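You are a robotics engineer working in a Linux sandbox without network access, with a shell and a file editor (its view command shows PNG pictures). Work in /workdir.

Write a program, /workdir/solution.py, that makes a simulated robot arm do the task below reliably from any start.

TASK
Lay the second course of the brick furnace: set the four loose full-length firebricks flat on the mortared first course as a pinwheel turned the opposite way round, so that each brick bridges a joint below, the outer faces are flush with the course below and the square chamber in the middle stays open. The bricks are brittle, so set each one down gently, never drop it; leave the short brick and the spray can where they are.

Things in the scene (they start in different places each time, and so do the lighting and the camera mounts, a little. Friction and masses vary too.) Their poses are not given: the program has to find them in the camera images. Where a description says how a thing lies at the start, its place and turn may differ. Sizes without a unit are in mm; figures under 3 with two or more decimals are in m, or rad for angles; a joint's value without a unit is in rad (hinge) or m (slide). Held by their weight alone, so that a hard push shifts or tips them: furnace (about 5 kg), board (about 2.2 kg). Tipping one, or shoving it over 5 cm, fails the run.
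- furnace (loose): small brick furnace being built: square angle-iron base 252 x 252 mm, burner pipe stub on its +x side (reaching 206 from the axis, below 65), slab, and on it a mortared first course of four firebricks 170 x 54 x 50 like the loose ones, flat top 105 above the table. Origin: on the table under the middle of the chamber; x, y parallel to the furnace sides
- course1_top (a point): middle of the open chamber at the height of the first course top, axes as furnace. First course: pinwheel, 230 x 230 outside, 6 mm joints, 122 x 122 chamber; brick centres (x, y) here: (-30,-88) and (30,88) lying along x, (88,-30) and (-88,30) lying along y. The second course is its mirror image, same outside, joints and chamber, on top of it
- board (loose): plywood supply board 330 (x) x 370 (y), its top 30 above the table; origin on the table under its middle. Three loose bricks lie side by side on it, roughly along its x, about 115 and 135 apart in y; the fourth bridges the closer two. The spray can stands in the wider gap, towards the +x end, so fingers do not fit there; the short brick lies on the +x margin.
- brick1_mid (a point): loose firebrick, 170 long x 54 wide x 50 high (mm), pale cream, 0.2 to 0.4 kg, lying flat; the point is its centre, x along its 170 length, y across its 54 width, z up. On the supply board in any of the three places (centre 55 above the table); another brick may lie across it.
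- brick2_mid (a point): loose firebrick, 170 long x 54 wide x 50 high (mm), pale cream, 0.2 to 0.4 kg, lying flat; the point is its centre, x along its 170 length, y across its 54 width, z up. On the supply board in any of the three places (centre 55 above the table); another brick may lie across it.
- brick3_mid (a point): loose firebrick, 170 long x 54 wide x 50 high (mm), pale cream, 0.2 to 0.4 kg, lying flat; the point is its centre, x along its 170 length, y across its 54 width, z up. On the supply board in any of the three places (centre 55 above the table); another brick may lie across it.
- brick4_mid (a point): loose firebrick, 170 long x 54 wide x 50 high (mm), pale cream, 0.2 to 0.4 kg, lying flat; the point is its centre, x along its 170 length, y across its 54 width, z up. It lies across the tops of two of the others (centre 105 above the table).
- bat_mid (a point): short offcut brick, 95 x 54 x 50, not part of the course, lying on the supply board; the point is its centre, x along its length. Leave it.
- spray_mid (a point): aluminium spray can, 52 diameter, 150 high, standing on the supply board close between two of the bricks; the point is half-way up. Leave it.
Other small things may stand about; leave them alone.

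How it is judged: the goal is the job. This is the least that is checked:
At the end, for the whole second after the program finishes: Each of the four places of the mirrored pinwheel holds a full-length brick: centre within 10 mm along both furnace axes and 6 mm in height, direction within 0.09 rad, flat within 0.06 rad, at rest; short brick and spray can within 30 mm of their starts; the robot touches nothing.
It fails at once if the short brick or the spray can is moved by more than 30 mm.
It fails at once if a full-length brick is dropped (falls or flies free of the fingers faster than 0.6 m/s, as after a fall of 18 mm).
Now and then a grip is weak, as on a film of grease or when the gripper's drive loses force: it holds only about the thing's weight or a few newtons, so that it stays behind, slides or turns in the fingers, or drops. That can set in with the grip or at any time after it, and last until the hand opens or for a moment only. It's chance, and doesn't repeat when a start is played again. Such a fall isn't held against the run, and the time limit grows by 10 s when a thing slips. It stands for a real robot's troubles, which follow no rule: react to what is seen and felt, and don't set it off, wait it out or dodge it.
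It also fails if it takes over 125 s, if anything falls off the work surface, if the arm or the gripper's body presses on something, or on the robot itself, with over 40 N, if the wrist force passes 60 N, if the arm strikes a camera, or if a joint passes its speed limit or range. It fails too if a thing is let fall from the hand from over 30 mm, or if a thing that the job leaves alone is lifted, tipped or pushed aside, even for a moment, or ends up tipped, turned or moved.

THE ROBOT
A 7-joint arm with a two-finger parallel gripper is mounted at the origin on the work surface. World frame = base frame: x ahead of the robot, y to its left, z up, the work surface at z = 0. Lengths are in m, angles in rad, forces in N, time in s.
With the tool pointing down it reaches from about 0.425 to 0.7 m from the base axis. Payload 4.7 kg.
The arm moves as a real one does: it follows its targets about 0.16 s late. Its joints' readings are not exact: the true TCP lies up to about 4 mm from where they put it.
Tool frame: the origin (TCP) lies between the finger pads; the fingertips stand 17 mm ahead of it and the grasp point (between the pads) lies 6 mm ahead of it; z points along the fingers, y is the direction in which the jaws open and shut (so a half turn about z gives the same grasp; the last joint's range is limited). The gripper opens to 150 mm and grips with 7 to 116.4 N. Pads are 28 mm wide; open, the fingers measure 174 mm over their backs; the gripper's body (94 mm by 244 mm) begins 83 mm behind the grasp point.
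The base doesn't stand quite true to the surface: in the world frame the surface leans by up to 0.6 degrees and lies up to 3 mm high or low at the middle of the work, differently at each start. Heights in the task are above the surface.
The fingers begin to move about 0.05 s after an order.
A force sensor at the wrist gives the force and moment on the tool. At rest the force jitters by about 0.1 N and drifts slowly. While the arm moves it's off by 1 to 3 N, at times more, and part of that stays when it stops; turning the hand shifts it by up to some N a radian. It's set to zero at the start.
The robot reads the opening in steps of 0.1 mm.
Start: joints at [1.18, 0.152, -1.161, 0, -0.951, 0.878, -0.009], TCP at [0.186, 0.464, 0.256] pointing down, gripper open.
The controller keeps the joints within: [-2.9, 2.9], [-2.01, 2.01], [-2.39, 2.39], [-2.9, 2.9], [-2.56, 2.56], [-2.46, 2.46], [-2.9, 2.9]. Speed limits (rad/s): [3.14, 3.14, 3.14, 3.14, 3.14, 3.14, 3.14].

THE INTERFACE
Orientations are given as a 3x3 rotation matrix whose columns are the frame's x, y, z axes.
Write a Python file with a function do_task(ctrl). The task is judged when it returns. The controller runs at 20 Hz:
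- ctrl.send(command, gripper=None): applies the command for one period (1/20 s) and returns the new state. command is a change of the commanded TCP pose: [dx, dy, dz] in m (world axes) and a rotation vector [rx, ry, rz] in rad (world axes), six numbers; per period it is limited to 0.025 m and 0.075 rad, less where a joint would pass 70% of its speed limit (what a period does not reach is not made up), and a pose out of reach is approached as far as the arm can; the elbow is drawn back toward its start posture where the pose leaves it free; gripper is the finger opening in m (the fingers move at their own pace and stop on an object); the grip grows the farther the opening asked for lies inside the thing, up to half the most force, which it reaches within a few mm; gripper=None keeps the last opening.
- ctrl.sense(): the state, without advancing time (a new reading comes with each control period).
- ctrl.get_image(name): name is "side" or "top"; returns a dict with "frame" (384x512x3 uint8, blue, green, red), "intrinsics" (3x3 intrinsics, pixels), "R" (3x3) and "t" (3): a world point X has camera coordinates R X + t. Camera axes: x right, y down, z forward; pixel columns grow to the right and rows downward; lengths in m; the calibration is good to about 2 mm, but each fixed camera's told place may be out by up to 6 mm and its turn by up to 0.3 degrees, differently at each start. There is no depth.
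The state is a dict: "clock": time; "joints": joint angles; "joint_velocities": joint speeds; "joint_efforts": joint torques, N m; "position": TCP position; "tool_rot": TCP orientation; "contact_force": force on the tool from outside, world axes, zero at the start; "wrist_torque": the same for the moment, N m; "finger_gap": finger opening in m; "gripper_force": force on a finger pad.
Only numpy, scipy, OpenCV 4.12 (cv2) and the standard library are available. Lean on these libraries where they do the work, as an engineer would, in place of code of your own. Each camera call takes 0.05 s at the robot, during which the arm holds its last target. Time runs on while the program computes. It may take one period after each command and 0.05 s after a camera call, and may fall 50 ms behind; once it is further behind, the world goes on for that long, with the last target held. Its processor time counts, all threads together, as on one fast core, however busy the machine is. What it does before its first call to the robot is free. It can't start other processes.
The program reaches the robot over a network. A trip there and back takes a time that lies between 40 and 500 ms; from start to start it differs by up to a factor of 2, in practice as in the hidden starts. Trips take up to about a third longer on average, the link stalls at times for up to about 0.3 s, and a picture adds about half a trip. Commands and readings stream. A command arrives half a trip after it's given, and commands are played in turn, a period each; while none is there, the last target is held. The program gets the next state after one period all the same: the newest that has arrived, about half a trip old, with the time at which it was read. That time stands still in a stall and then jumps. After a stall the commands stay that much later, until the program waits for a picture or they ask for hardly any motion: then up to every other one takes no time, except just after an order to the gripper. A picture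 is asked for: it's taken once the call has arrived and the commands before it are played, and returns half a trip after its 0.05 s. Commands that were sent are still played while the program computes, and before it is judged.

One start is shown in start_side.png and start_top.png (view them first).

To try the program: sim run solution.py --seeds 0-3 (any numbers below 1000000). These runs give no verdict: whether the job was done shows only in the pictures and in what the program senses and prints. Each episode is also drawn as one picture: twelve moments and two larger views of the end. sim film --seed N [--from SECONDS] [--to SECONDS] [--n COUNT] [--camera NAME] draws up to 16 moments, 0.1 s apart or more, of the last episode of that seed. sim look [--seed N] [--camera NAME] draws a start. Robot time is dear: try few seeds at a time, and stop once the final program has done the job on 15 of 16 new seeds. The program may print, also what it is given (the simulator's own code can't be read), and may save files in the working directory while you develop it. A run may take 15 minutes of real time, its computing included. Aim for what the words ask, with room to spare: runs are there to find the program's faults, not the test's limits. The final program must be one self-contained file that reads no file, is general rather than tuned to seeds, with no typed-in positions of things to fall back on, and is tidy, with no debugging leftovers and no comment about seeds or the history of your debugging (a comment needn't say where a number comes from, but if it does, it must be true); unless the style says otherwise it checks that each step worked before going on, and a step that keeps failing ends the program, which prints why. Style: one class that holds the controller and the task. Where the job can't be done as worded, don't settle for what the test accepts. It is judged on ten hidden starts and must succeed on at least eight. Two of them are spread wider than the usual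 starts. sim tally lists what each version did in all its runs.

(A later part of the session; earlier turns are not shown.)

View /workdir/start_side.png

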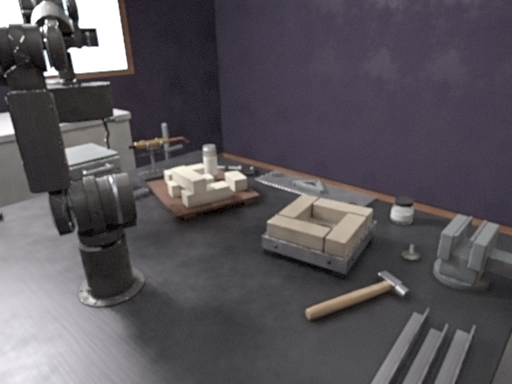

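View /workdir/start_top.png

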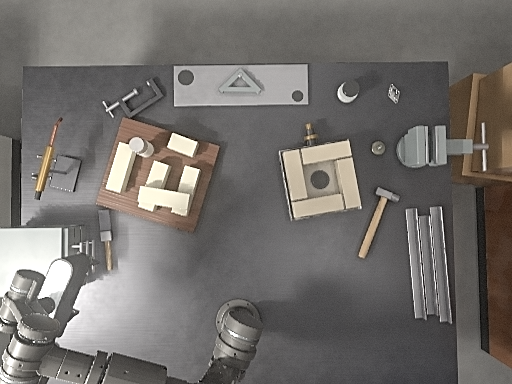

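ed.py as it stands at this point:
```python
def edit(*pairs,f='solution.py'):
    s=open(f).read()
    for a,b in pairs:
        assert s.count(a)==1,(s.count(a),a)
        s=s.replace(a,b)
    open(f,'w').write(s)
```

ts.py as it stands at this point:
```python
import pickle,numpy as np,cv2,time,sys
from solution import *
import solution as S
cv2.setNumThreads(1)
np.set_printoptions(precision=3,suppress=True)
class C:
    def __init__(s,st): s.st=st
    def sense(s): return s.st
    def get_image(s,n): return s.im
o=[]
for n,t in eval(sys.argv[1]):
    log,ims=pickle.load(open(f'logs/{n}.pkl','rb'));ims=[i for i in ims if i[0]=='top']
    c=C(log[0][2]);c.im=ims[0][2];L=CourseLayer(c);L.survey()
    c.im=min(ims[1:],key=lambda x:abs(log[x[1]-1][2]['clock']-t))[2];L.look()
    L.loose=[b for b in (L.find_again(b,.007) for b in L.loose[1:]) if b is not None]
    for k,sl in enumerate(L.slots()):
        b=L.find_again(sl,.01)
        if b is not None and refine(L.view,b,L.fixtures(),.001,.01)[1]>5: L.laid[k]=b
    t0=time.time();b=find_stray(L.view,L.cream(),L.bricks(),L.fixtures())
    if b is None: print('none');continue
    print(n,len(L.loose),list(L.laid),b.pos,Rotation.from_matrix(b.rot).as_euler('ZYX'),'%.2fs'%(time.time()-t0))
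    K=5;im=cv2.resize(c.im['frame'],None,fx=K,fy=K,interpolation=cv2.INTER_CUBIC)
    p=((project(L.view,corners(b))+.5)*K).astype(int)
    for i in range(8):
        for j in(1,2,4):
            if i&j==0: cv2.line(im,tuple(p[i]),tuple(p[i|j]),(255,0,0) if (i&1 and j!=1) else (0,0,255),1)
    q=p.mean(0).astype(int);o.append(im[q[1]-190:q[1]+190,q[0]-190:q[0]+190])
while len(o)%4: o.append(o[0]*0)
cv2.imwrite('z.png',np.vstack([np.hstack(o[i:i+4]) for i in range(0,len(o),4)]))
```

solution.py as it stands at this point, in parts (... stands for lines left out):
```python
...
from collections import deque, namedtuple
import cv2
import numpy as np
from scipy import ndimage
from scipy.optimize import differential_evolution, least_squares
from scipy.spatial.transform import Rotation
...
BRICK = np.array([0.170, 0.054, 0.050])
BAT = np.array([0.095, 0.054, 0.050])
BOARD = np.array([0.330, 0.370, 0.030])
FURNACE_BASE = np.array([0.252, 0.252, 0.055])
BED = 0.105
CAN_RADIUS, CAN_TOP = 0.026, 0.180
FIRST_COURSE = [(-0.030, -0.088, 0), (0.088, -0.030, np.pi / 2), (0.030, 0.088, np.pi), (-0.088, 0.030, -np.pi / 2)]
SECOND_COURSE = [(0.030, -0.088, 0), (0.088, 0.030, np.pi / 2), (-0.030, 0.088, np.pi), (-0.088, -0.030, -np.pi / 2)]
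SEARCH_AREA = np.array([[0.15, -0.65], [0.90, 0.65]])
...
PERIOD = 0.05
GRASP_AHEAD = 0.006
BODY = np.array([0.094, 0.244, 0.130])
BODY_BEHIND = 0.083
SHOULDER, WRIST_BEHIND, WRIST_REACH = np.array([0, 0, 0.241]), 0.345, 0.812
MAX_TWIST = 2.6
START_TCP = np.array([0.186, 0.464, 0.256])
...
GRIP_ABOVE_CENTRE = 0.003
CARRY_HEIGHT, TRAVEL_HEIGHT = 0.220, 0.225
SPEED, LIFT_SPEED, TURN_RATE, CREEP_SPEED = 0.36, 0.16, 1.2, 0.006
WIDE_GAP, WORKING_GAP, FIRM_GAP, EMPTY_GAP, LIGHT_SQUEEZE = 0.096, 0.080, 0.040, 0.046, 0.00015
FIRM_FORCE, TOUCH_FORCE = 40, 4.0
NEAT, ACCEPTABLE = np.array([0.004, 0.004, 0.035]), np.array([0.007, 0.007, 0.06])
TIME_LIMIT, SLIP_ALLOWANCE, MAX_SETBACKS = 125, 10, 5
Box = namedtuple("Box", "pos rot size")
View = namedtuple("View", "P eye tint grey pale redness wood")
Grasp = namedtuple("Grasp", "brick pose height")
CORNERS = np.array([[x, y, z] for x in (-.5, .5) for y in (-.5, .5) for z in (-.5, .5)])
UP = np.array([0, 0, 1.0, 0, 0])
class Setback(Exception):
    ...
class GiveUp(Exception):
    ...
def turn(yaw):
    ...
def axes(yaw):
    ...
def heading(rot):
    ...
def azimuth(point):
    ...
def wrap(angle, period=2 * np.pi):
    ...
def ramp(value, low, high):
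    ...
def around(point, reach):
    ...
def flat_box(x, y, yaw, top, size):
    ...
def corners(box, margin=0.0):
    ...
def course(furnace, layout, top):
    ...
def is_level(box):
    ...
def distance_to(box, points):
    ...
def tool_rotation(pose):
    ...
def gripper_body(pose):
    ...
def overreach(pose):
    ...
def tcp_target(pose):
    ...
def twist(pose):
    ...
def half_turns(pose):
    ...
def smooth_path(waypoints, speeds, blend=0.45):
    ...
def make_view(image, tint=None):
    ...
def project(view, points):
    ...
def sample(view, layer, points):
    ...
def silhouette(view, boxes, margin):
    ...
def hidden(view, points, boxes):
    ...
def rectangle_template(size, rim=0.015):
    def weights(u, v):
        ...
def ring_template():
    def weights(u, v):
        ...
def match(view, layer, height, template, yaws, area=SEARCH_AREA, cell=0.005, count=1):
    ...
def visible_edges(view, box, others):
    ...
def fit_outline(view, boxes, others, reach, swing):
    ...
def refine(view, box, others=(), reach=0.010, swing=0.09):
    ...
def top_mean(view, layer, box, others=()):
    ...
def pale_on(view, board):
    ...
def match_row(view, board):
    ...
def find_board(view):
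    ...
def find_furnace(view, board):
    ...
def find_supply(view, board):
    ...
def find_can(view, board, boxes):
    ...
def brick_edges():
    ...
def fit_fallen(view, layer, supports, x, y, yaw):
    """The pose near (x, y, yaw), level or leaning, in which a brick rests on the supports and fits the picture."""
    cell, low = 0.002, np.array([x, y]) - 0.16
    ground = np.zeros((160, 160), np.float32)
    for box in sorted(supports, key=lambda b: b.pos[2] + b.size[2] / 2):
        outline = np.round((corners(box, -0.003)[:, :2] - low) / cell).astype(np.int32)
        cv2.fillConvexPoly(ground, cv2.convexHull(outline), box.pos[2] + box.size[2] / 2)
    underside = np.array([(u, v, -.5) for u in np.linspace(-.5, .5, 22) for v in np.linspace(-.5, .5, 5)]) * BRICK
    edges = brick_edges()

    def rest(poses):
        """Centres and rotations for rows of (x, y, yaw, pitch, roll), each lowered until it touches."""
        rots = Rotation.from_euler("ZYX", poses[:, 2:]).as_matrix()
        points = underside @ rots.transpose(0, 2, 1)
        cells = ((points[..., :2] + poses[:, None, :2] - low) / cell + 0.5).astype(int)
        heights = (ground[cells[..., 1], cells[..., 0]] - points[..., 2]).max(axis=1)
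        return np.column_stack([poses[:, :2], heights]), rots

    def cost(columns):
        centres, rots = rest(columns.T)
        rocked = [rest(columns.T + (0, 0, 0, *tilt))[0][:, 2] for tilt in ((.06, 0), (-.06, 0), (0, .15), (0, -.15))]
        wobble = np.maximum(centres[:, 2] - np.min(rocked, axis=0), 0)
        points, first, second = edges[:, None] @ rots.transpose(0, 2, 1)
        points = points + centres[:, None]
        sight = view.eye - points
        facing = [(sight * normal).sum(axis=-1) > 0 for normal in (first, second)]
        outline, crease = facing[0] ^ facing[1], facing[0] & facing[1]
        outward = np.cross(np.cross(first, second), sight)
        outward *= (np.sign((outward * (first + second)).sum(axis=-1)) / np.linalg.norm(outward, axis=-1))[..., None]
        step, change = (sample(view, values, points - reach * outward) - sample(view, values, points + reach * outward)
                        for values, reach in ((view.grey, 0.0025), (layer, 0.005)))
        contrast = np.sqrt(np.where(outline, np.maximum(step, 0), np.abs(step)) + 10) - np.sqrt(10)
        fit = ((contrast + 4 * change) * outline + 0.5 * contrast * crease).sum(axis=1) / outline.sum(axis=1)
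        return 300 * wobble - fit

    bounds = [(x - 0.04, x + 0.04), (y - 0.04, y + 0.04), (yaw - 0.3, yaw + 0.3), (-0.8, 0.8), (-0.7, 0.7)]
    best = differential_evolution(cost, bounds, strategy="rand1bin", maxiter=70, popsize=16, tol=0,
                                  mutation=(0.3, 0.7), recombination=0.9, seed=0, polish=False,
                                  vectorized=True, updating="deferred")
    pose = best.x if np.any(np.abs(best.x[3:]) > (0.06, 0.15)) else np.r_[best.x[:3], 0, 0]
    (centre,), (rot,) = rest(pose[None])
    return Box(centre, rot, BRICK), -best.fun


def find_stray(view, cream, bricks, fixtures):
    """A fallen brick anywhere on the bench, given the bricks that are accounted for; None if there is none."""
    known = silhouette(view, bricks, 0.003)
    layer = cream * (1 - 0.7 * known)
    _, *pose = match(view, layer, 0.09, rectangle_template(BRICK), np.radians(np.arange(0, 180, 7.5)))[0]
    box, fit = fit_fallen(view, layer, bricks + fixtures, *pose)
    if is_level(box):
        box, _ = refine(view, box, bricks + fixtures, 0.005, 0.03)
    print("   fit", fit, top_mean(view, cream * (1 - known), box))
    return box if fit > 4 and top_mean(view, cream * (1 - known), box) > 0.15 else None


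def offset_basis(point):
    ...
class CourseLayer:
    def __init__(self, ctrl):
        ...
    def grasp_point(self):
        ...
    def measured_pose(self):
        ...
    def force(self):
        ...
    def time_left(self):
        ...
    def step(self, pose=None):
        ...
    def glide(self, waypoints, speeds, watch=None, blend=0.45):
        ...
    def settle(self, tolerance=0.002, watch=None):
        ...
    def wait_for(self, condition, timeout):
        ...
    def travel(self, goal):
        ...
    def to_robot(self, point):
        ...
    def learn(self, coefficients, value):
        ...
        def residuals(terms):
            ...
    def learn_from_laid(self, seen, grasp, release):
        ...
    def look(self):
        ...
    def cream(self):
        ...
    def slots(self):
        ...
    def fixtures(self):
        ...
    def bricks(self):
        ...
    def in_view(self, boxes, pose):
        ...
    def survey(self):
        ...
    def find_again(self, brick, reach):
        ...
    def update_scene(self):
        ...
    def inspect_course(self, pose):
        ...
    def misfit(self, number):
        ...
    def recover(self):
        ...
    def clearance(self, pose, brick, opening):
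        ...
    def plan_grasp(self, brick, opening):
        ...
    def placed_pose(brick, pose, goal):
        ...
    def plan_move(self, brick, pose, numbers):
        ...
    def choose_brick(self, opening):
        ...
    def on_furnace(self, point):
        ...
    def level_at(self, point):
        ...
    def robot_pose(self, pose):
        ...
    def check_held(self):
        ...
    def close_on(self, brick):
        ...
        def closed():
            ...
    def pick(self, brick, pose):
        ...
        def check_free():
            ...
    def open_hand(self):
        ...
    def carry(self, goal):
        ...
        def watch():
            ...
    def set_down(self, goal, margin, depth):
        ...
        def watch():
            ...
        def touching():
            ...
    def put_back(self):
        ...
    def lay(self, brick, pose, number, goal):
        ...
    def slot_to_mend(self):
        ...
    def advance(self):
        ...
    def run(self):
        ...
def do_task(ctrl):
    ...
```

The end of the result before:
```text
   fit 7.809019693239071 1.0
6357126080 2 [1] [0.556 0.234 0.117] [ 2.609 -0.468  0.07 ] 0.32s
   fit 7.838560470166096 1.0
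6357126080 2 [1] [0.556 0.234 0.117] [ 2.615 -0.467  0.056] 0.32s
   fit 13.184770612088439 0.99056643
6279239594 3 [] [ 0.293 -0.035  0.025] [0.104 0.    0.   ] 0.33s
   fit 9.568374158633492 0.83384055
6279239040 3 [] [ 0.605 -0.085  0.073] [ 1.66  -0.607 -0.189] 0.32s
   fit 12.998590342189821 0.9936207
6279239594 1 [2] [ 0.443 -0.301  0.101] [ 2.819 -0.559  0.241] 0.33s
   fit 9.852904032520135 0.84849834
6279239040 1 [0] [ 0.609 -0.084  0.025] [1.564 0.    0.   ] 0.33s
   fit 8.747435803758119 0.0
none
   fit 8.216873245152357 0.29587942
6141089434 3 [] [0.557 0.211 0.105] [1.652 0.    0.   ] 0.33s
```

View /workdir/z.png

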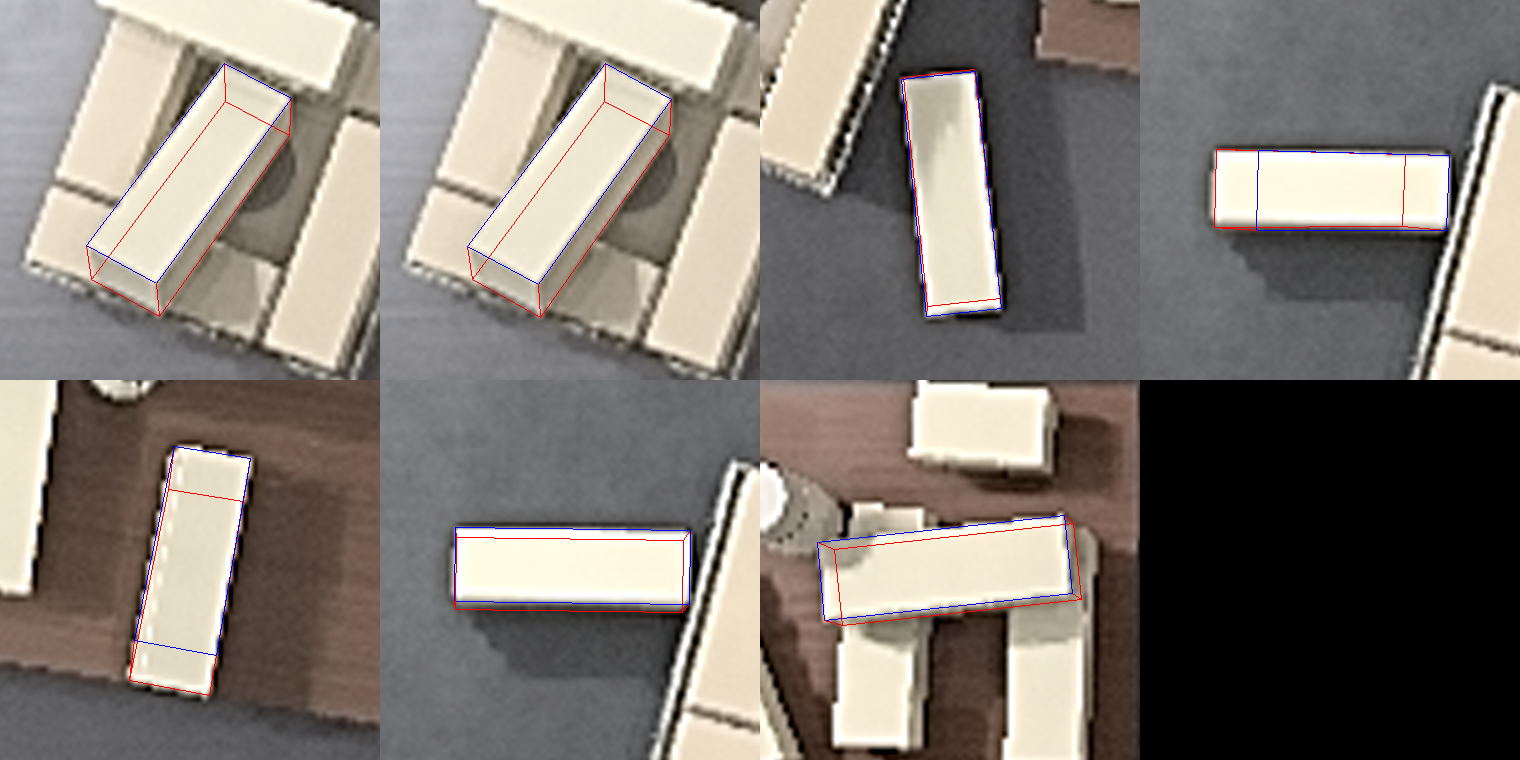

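```bash
cd /workdir; python3 - <<'E'
from ed import edit
edit(("wobble = np.maximum(centres[:, 2] - np.min(rocked, axis=0), 0)","wobble = np.maximum(centres[:, 2] - np.min(rocked, axis=0) - 0.0005, 0)"),
("return 300 * wobble - fit","return 1000 * wobble + 10 * centres[:, 2] - fit"),
("0.5 * contrast * crease","0.3 * contrast * crease"),
("""    best = differential_evolution(cost, bounds, strategy="rand1bin", maxiter=70, popsize=16, tol=0,
                                  mutation=(0.3, 0.7), recombination=0.9, seed=0, polish=False,
                                  vectorized=True, updating="deferred")
    pose = best.x if np.any(np.abs(best.x[3:]) > (0.06, 0.15)) else np.r_[best.x[:3], 0, 0]
    (centre,), (rot,) = rest(pose[None])
""","""    level, leaning = (differential_evolution(cost, limits, strategy="rand1bin", maxiter=rounds, popsize=16, tol=0,
                                             mutation=(0.3, 0.7), recombination=0.9, seed=0, polish=False,
                                             vectorized=True, updating="deferred")
                      for limits, rounds in ((bounds[:3] + [(0, 0)] * 2, 35), (bounds, 70)))
    print("   costs", level.fun, leaning.fun, leaning.x)
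    best = leaning if leaning.fun < level.fun - 0.7 and np.any(np.abs(leaning.x[3:]) > (0.06, 0.15)) else level
    (centre,), (rot,) = rest(best.x[None])
"""),("fit > 4 and","fit > 3 and"))
E
python3 ts.py "[('6357126080',38.3),('6357126080',46.3),('6279239594',11.4),('6279239040',11.5),('6279239594',37.9),('6279239040',38.7),('4977407537',41),('6141089434',12.2)]" | grep -v AGAIN; sed -n '/    def pick/,$p' solution.py
```

```text
   costs -4.2142819988974 -6.215313856750164 [ 0.556  0.234  2.617 -0.471  0.057]
   fit 6.215313856750164 1.0
6357126080 2 [1] [0.556 0.234 0.117] [ 2.617 -0.471  0.057] 0.42s
   costs -4.223059126265776 -6.218362989325319 [ 0.556  0.234  2.617 -0.476  0.052]
   fit 6.218362989325319 1.0
6357126080 2 [1] [0.556 0.234 0.117] [ 2.617 -0.476  0.052] 0.43s
   costs -10.909700931163169 -12.094337586213923 [ 0.292 -0.035  0.107 -0.001 -0.007]
   fit 10.909700931163169 0.990946
6279239594 3 [] [ 0.293 -0.035  0.025] [0.105 0.    0.   ] 0.44s
   costs -7.937929363774344 -9.129349274506673 [ 0.61  -0.083  1.563 -0.031 -0.071]
   fit 7.937929363774344 0.87277603
6279239040 3 [] [ 0.609 -0.084  0.025] [1.565 0.    0.   ] 0.41s
   costs -9.466564980682735 -11.18236978959009 [ 0.441 -0.306  2.939 -0.017  0.085]
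   fit 9.466564980682735 0.9996375
6279239594 1 [2] [ 0.443 -0.304  0.055] [2.939 0.    0.   ] 0.43s
   costs -7.953126787414982 -9.138184293527532 [ 0.61  -0.083  1.571 -0.022 -0.081]
   fit 7.953126787414982 0.8494133
6279239040 1 [0] [ 0.609 -0.084  0.025] [1.565 0.    0.   ] 0.43s
   costs -6.050142803902014 -6.951969748459684 [ 0.484 -0.332 -0.174  0.585 -0.32 ]
   fit 6.951969748459684 0.0
none
   costs -6.364165481396769 -6.237787525797545 [ 0.559  0.211  1.631  0.003 -0.061]
   fit 6.364165481396769 0.29565793
6141089434 3 [] [0.557 0.211 0.105] [1.653 0.    0.   ] 0.43s
    def pick(self, brick, pose):
        """Go down on a brick from above and grip it."""
        goal = self.robot_pose(pose)
        self.travel(np.r_[goal[:2], TRAVEL_HEIGHT, goal[3:]])
        self.settle(0.008)
        reference = self.force()

        def check_free():
            if np.linalg.norm(self.force() - reference) > 12:
                raise Setback("the hand touched something on its way down")
        self.glide([goal], LIFT_SPEED, check_free, blend=0.6)
        self.settle(0.002, check_free)
        self.close_on(brick)
        for _ in range(2):
            if self.state["gripper_force"] > FIRM_FORCE:
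                break
            print("The grip is weak; gripping again.")
            self.open_hand()
            self.close_on(brick)
        self.holding = Grasp(brick, self.measured_pose(), self.grasp_point()[2] - goal[2])
        self.loose = [b for b in self.loose if b is not brick]
        self.laid = {number: b for number, b in self.laid.items() if b is not brick}
        return self.holding

    def open_hand(self):
        """Let go; returns the hand's pose at the last moment that it was closed."""
        self.opening, self.holding = WORKING_GAP, None
        start, width, release = self.state["clock"], self.state["finger_gap"], self.measured_pose()
        while self.state["finger_gap"] < BRICK[1] + 0.006:
            if self.state["finger_gap"] < width + 0.001:
                release = self.measured_pose()
            if self.state["clock"] - start > 3:
                raise GiveUp("the fingers do not open")
            self.step()
        return release

    def carry(self, goal):
        """Lift the brick and take it over to a pose, passing on the near side of the can."""
        along, across = axes(heading(self.board.rot))
        away = self.pose[:2] - self.can
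        veer = 0.012 * np.sign(away @ across) * across * (np.linalg.norm(away) < 0.15)
        start = np.r_[self.pose[:2] + veer, goal[2], self.pose[3:]]
        path = [self.pose + 0.008 * UP, np.r_[start[:2], self.pose[2] + 0.06, start[3:]], start]
        if (start[:2] - self.can) @ across * ((goal[:2] - self.can) @ across) < 0:
            via = self.can - 0.13 * along
            if (start[:2] - via) @ along > 0:
                path.append(np.r_[start[:2] - 0.7 * ((start[:2] - via) @ along) * along, start[2:]])
            share = abs((start[:2] - via) @ across) / abs((start[:2] - goal[:2]) @ across)
            between = start + share * (goal - start)
            if (between[:2] - via) @ along > 0:
                path.append(np.r_[via, between[2:]])
        speeds = np.r_[0.03, LIFT_SPEED, LIFT_SPEED, np.full(len(path) - 2, SPEED)]
        floor = self.pose[2]

        def watch():
            self.check_held()
            if self.state["gripper_force"] < FIRM_FORCE and self.pose[2] < floor + 0.09:
                raise Setback("the grip weakened on lifting")
        self.glide([*path, goal], speeds, watch, blend=0.55)
        self.settle(0.004, self.check_held)

    def set_down(self, goal, margin, depth):
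        """Lower the brick to `margin` above the goal, creep on until it is felt to rest, and let go.

        At `depth` below the goal the brick must be down, even if a weak grip has hidden the touch.
        Returns the hand's pose as the fingers left the brick.
        """
        reference, width = self.force(), self.state["finger_gap"]

        def watch():
            self.check_held()
            # Under a light grip, a brick that has slid or turned in the fingers is pushed back without much force.
            if self.pose[2] < goal[2] + 0.012 and self.state["gripper_force"] > FIRM_FORCE:
                self.opening = width - LIGHT_SQUEEZE
        path, speeds = [goal + margin * UP], [0.03]
        if self.pose[2] > goal[2] + 0.02:
            path, speeds = [goal + (margin + 0.008) * UP, *path], [0.07, *speeds]
        if self.pose[2] > goal[2] + 0.05:
            path, speeds = [np.r_[self.pose[:2], goal[2] + 0.04, goal[3:]], *path], [0.12, *speeds]
        self.glide(path, np.array(speeds), watch)

        def touching():
            return (self.force() - reference)[2] > TOUCH_FORCE and self.grasp_point()[2] < self.pose[2] + 0.012
        while not touching() and self.pose[2] > goal[2] - depth:
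            self.step(self.pose - CREEP_SPEED * PERIOD * UP)
        self.wait_for(lambda: touching() or self.grasp_point()[2] < self.pose[2] + 0.001, 1.2)
        rest = self.grasp_point()[2]
        print("   touch", 1000 * (rest - goal[2]), 1000 * (self.pose[2] - goal[2]), self.force() - reference, self.state["gripper_force"])
        if rest > goal[2] + margin + 0.015:
            raise Setback("the brick came to rest too high")
        self.glide([np.r_[self.pose[:2], rest, self.pose[3:]]], 0.05, blend=0.15)
        for _ in range(4):
            self.step()
        return self.open_hand()

    def put_back(self):
        """Return the brick in the hand to where it was picked up."""
        origin = self.holding.pose
        if np.linalg.norm(self.pose[:2] - origin[:2]) > 0.02:
            self.glide([np.r_[p[:2], CARRY_HEIGHT, p[3:]] for p in (self.pose, origin)], LIFT_SPEED, self.check_held)
        self.set_down(origin, 0, 0.001)

    def lay(self, brick, pose, number, goal):
        """Move a brick into a slot."""
        in_slot = self.laid.get(number) is brick
        print("LAY", round(self.state["clock"], 1), number, in_slot, np.round(pose, 3))
        grasp = self.pick(brick, pose)
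        # The grasp has refined the offset, so the brick's place in the hand is worked out afresh.
        held = np.r_[pose[:2] + grasp.pose[:2] - self.to_robot(pose), pose[2] + grasp.height, pose[3:]]
        end = self.robot_pose(self.placed_pose(brick, held, goal))
        end[3] = pose[3] + wrap(end[3] - pose[3])
        if in_slot:
            self.glide([self.pose + 0.007 * UP, end + 0.007 * UP], 0.03, self.check_held)
            self.settle(0.002, self.check_held)
        else:
            # Coming in a little outward and ahead opens the joints to both neighbours.
            aside = self.slots()[number].rot[:2, :2] @ (0.005, -0.005)
            self.carry(np.r_[end[:2] + aside, CARRY_HEIGHT + self.level_at(end), end[3:]])
        release = self.set_down(end, *((0.0015, 0.010) if self.bed_levels else (0.005, 0.014)))
        if not in_slot:
            self.bed_levels.append(np.clip(release[2] - end[2] + self.level_at(end), -0.008, 0.008))
        self.laid[number], self.unchecked[number] = goal, (grasp, release)
        self.glide([np.r_[self.pose[:2], TRAVEL_HEIGHT, self.pose[3:]]], LIFT_SPEED)

    # ---- the job

    def slot_to_mend(self):
        """The worst laid brick that wants setting again, as far as time allows; None if there is none."""
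        spare = self.time_left() - 19 * len(self.loose)
        limit = NEAT if spare > 22 else ACCEPTABLE
        ratios = {n: (self.misfit(n) / limit).max() for n in self.laid if n not in self.unchecked}
        return max(ratios, key=ratios.get) if ratios and max(ratios.values()) > 1 else None

    def advance(self):
        """Lay or mend one brick; returns False once the course is complete and checked."""
        opening = WORKING_GAP if len(self.laid) > 1 else WIDE_GAP
        if self.loose:
            if self.unchecked and not self.update_scene():
                raise Setback("a loose brick is not where it was")
            brick, pose = self.choose_brick(opening)
            number, pose, goal = self.plan_move(brick, pose, [n for n in range(4) if n not in self.laid])
            self.opening = opening
        else:
            pose = self.pose
        if self.unchecked:
            self.inspect_course(np.r_[self.to_robot(pose), TRAVEL_HEIGHT, pose[3:]])
        faulty = self.slot_to_mend()
        if faulty is not None:
            brick, self.opening = self.laid[faulty], WORKING_GAP
            number, pose, goal = self.plan_move(brick, self.plan_grasp(brick, self.opening)[0], [faulty])
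        elif not self.loose:
            return False
        if self.time_left() < 10:
            raise GiveUp("time has run out")
        self.lay(brick, pose, number, goal)
        return True

    def run(self):
        surveyed, upset = False, False
        while True:
            try:
                if not surveyed:
                    self.survey()
                    surveyed = True
                elif upset:
                    self.recover()
                upset = False
                if not self.advance():
                    worst = np.max([self.misfit(n) for n in self.laid], axis=0)
                    print(f"Second course laid: within {1000 * worst[:2].max():.1f} mm and {worst[2]:.3f} rad as seen.")
                    return
            except Setback as setback:
                print(f"Setback at {self.state['clock']:.1f} s: {setback}.")
                upset, self.setbacks = True, self.setbacks + 1
                if self.setbacks > MAX_SETBACKS:
                    raise GiveUp(f"too many setbacks, the last being that {setback}")


def do_task(ctrl):
    try:
        CourseLayer(ctrl).run()
    except GiveUp as reason:
        print(f"Stopped: {reason}.")
```

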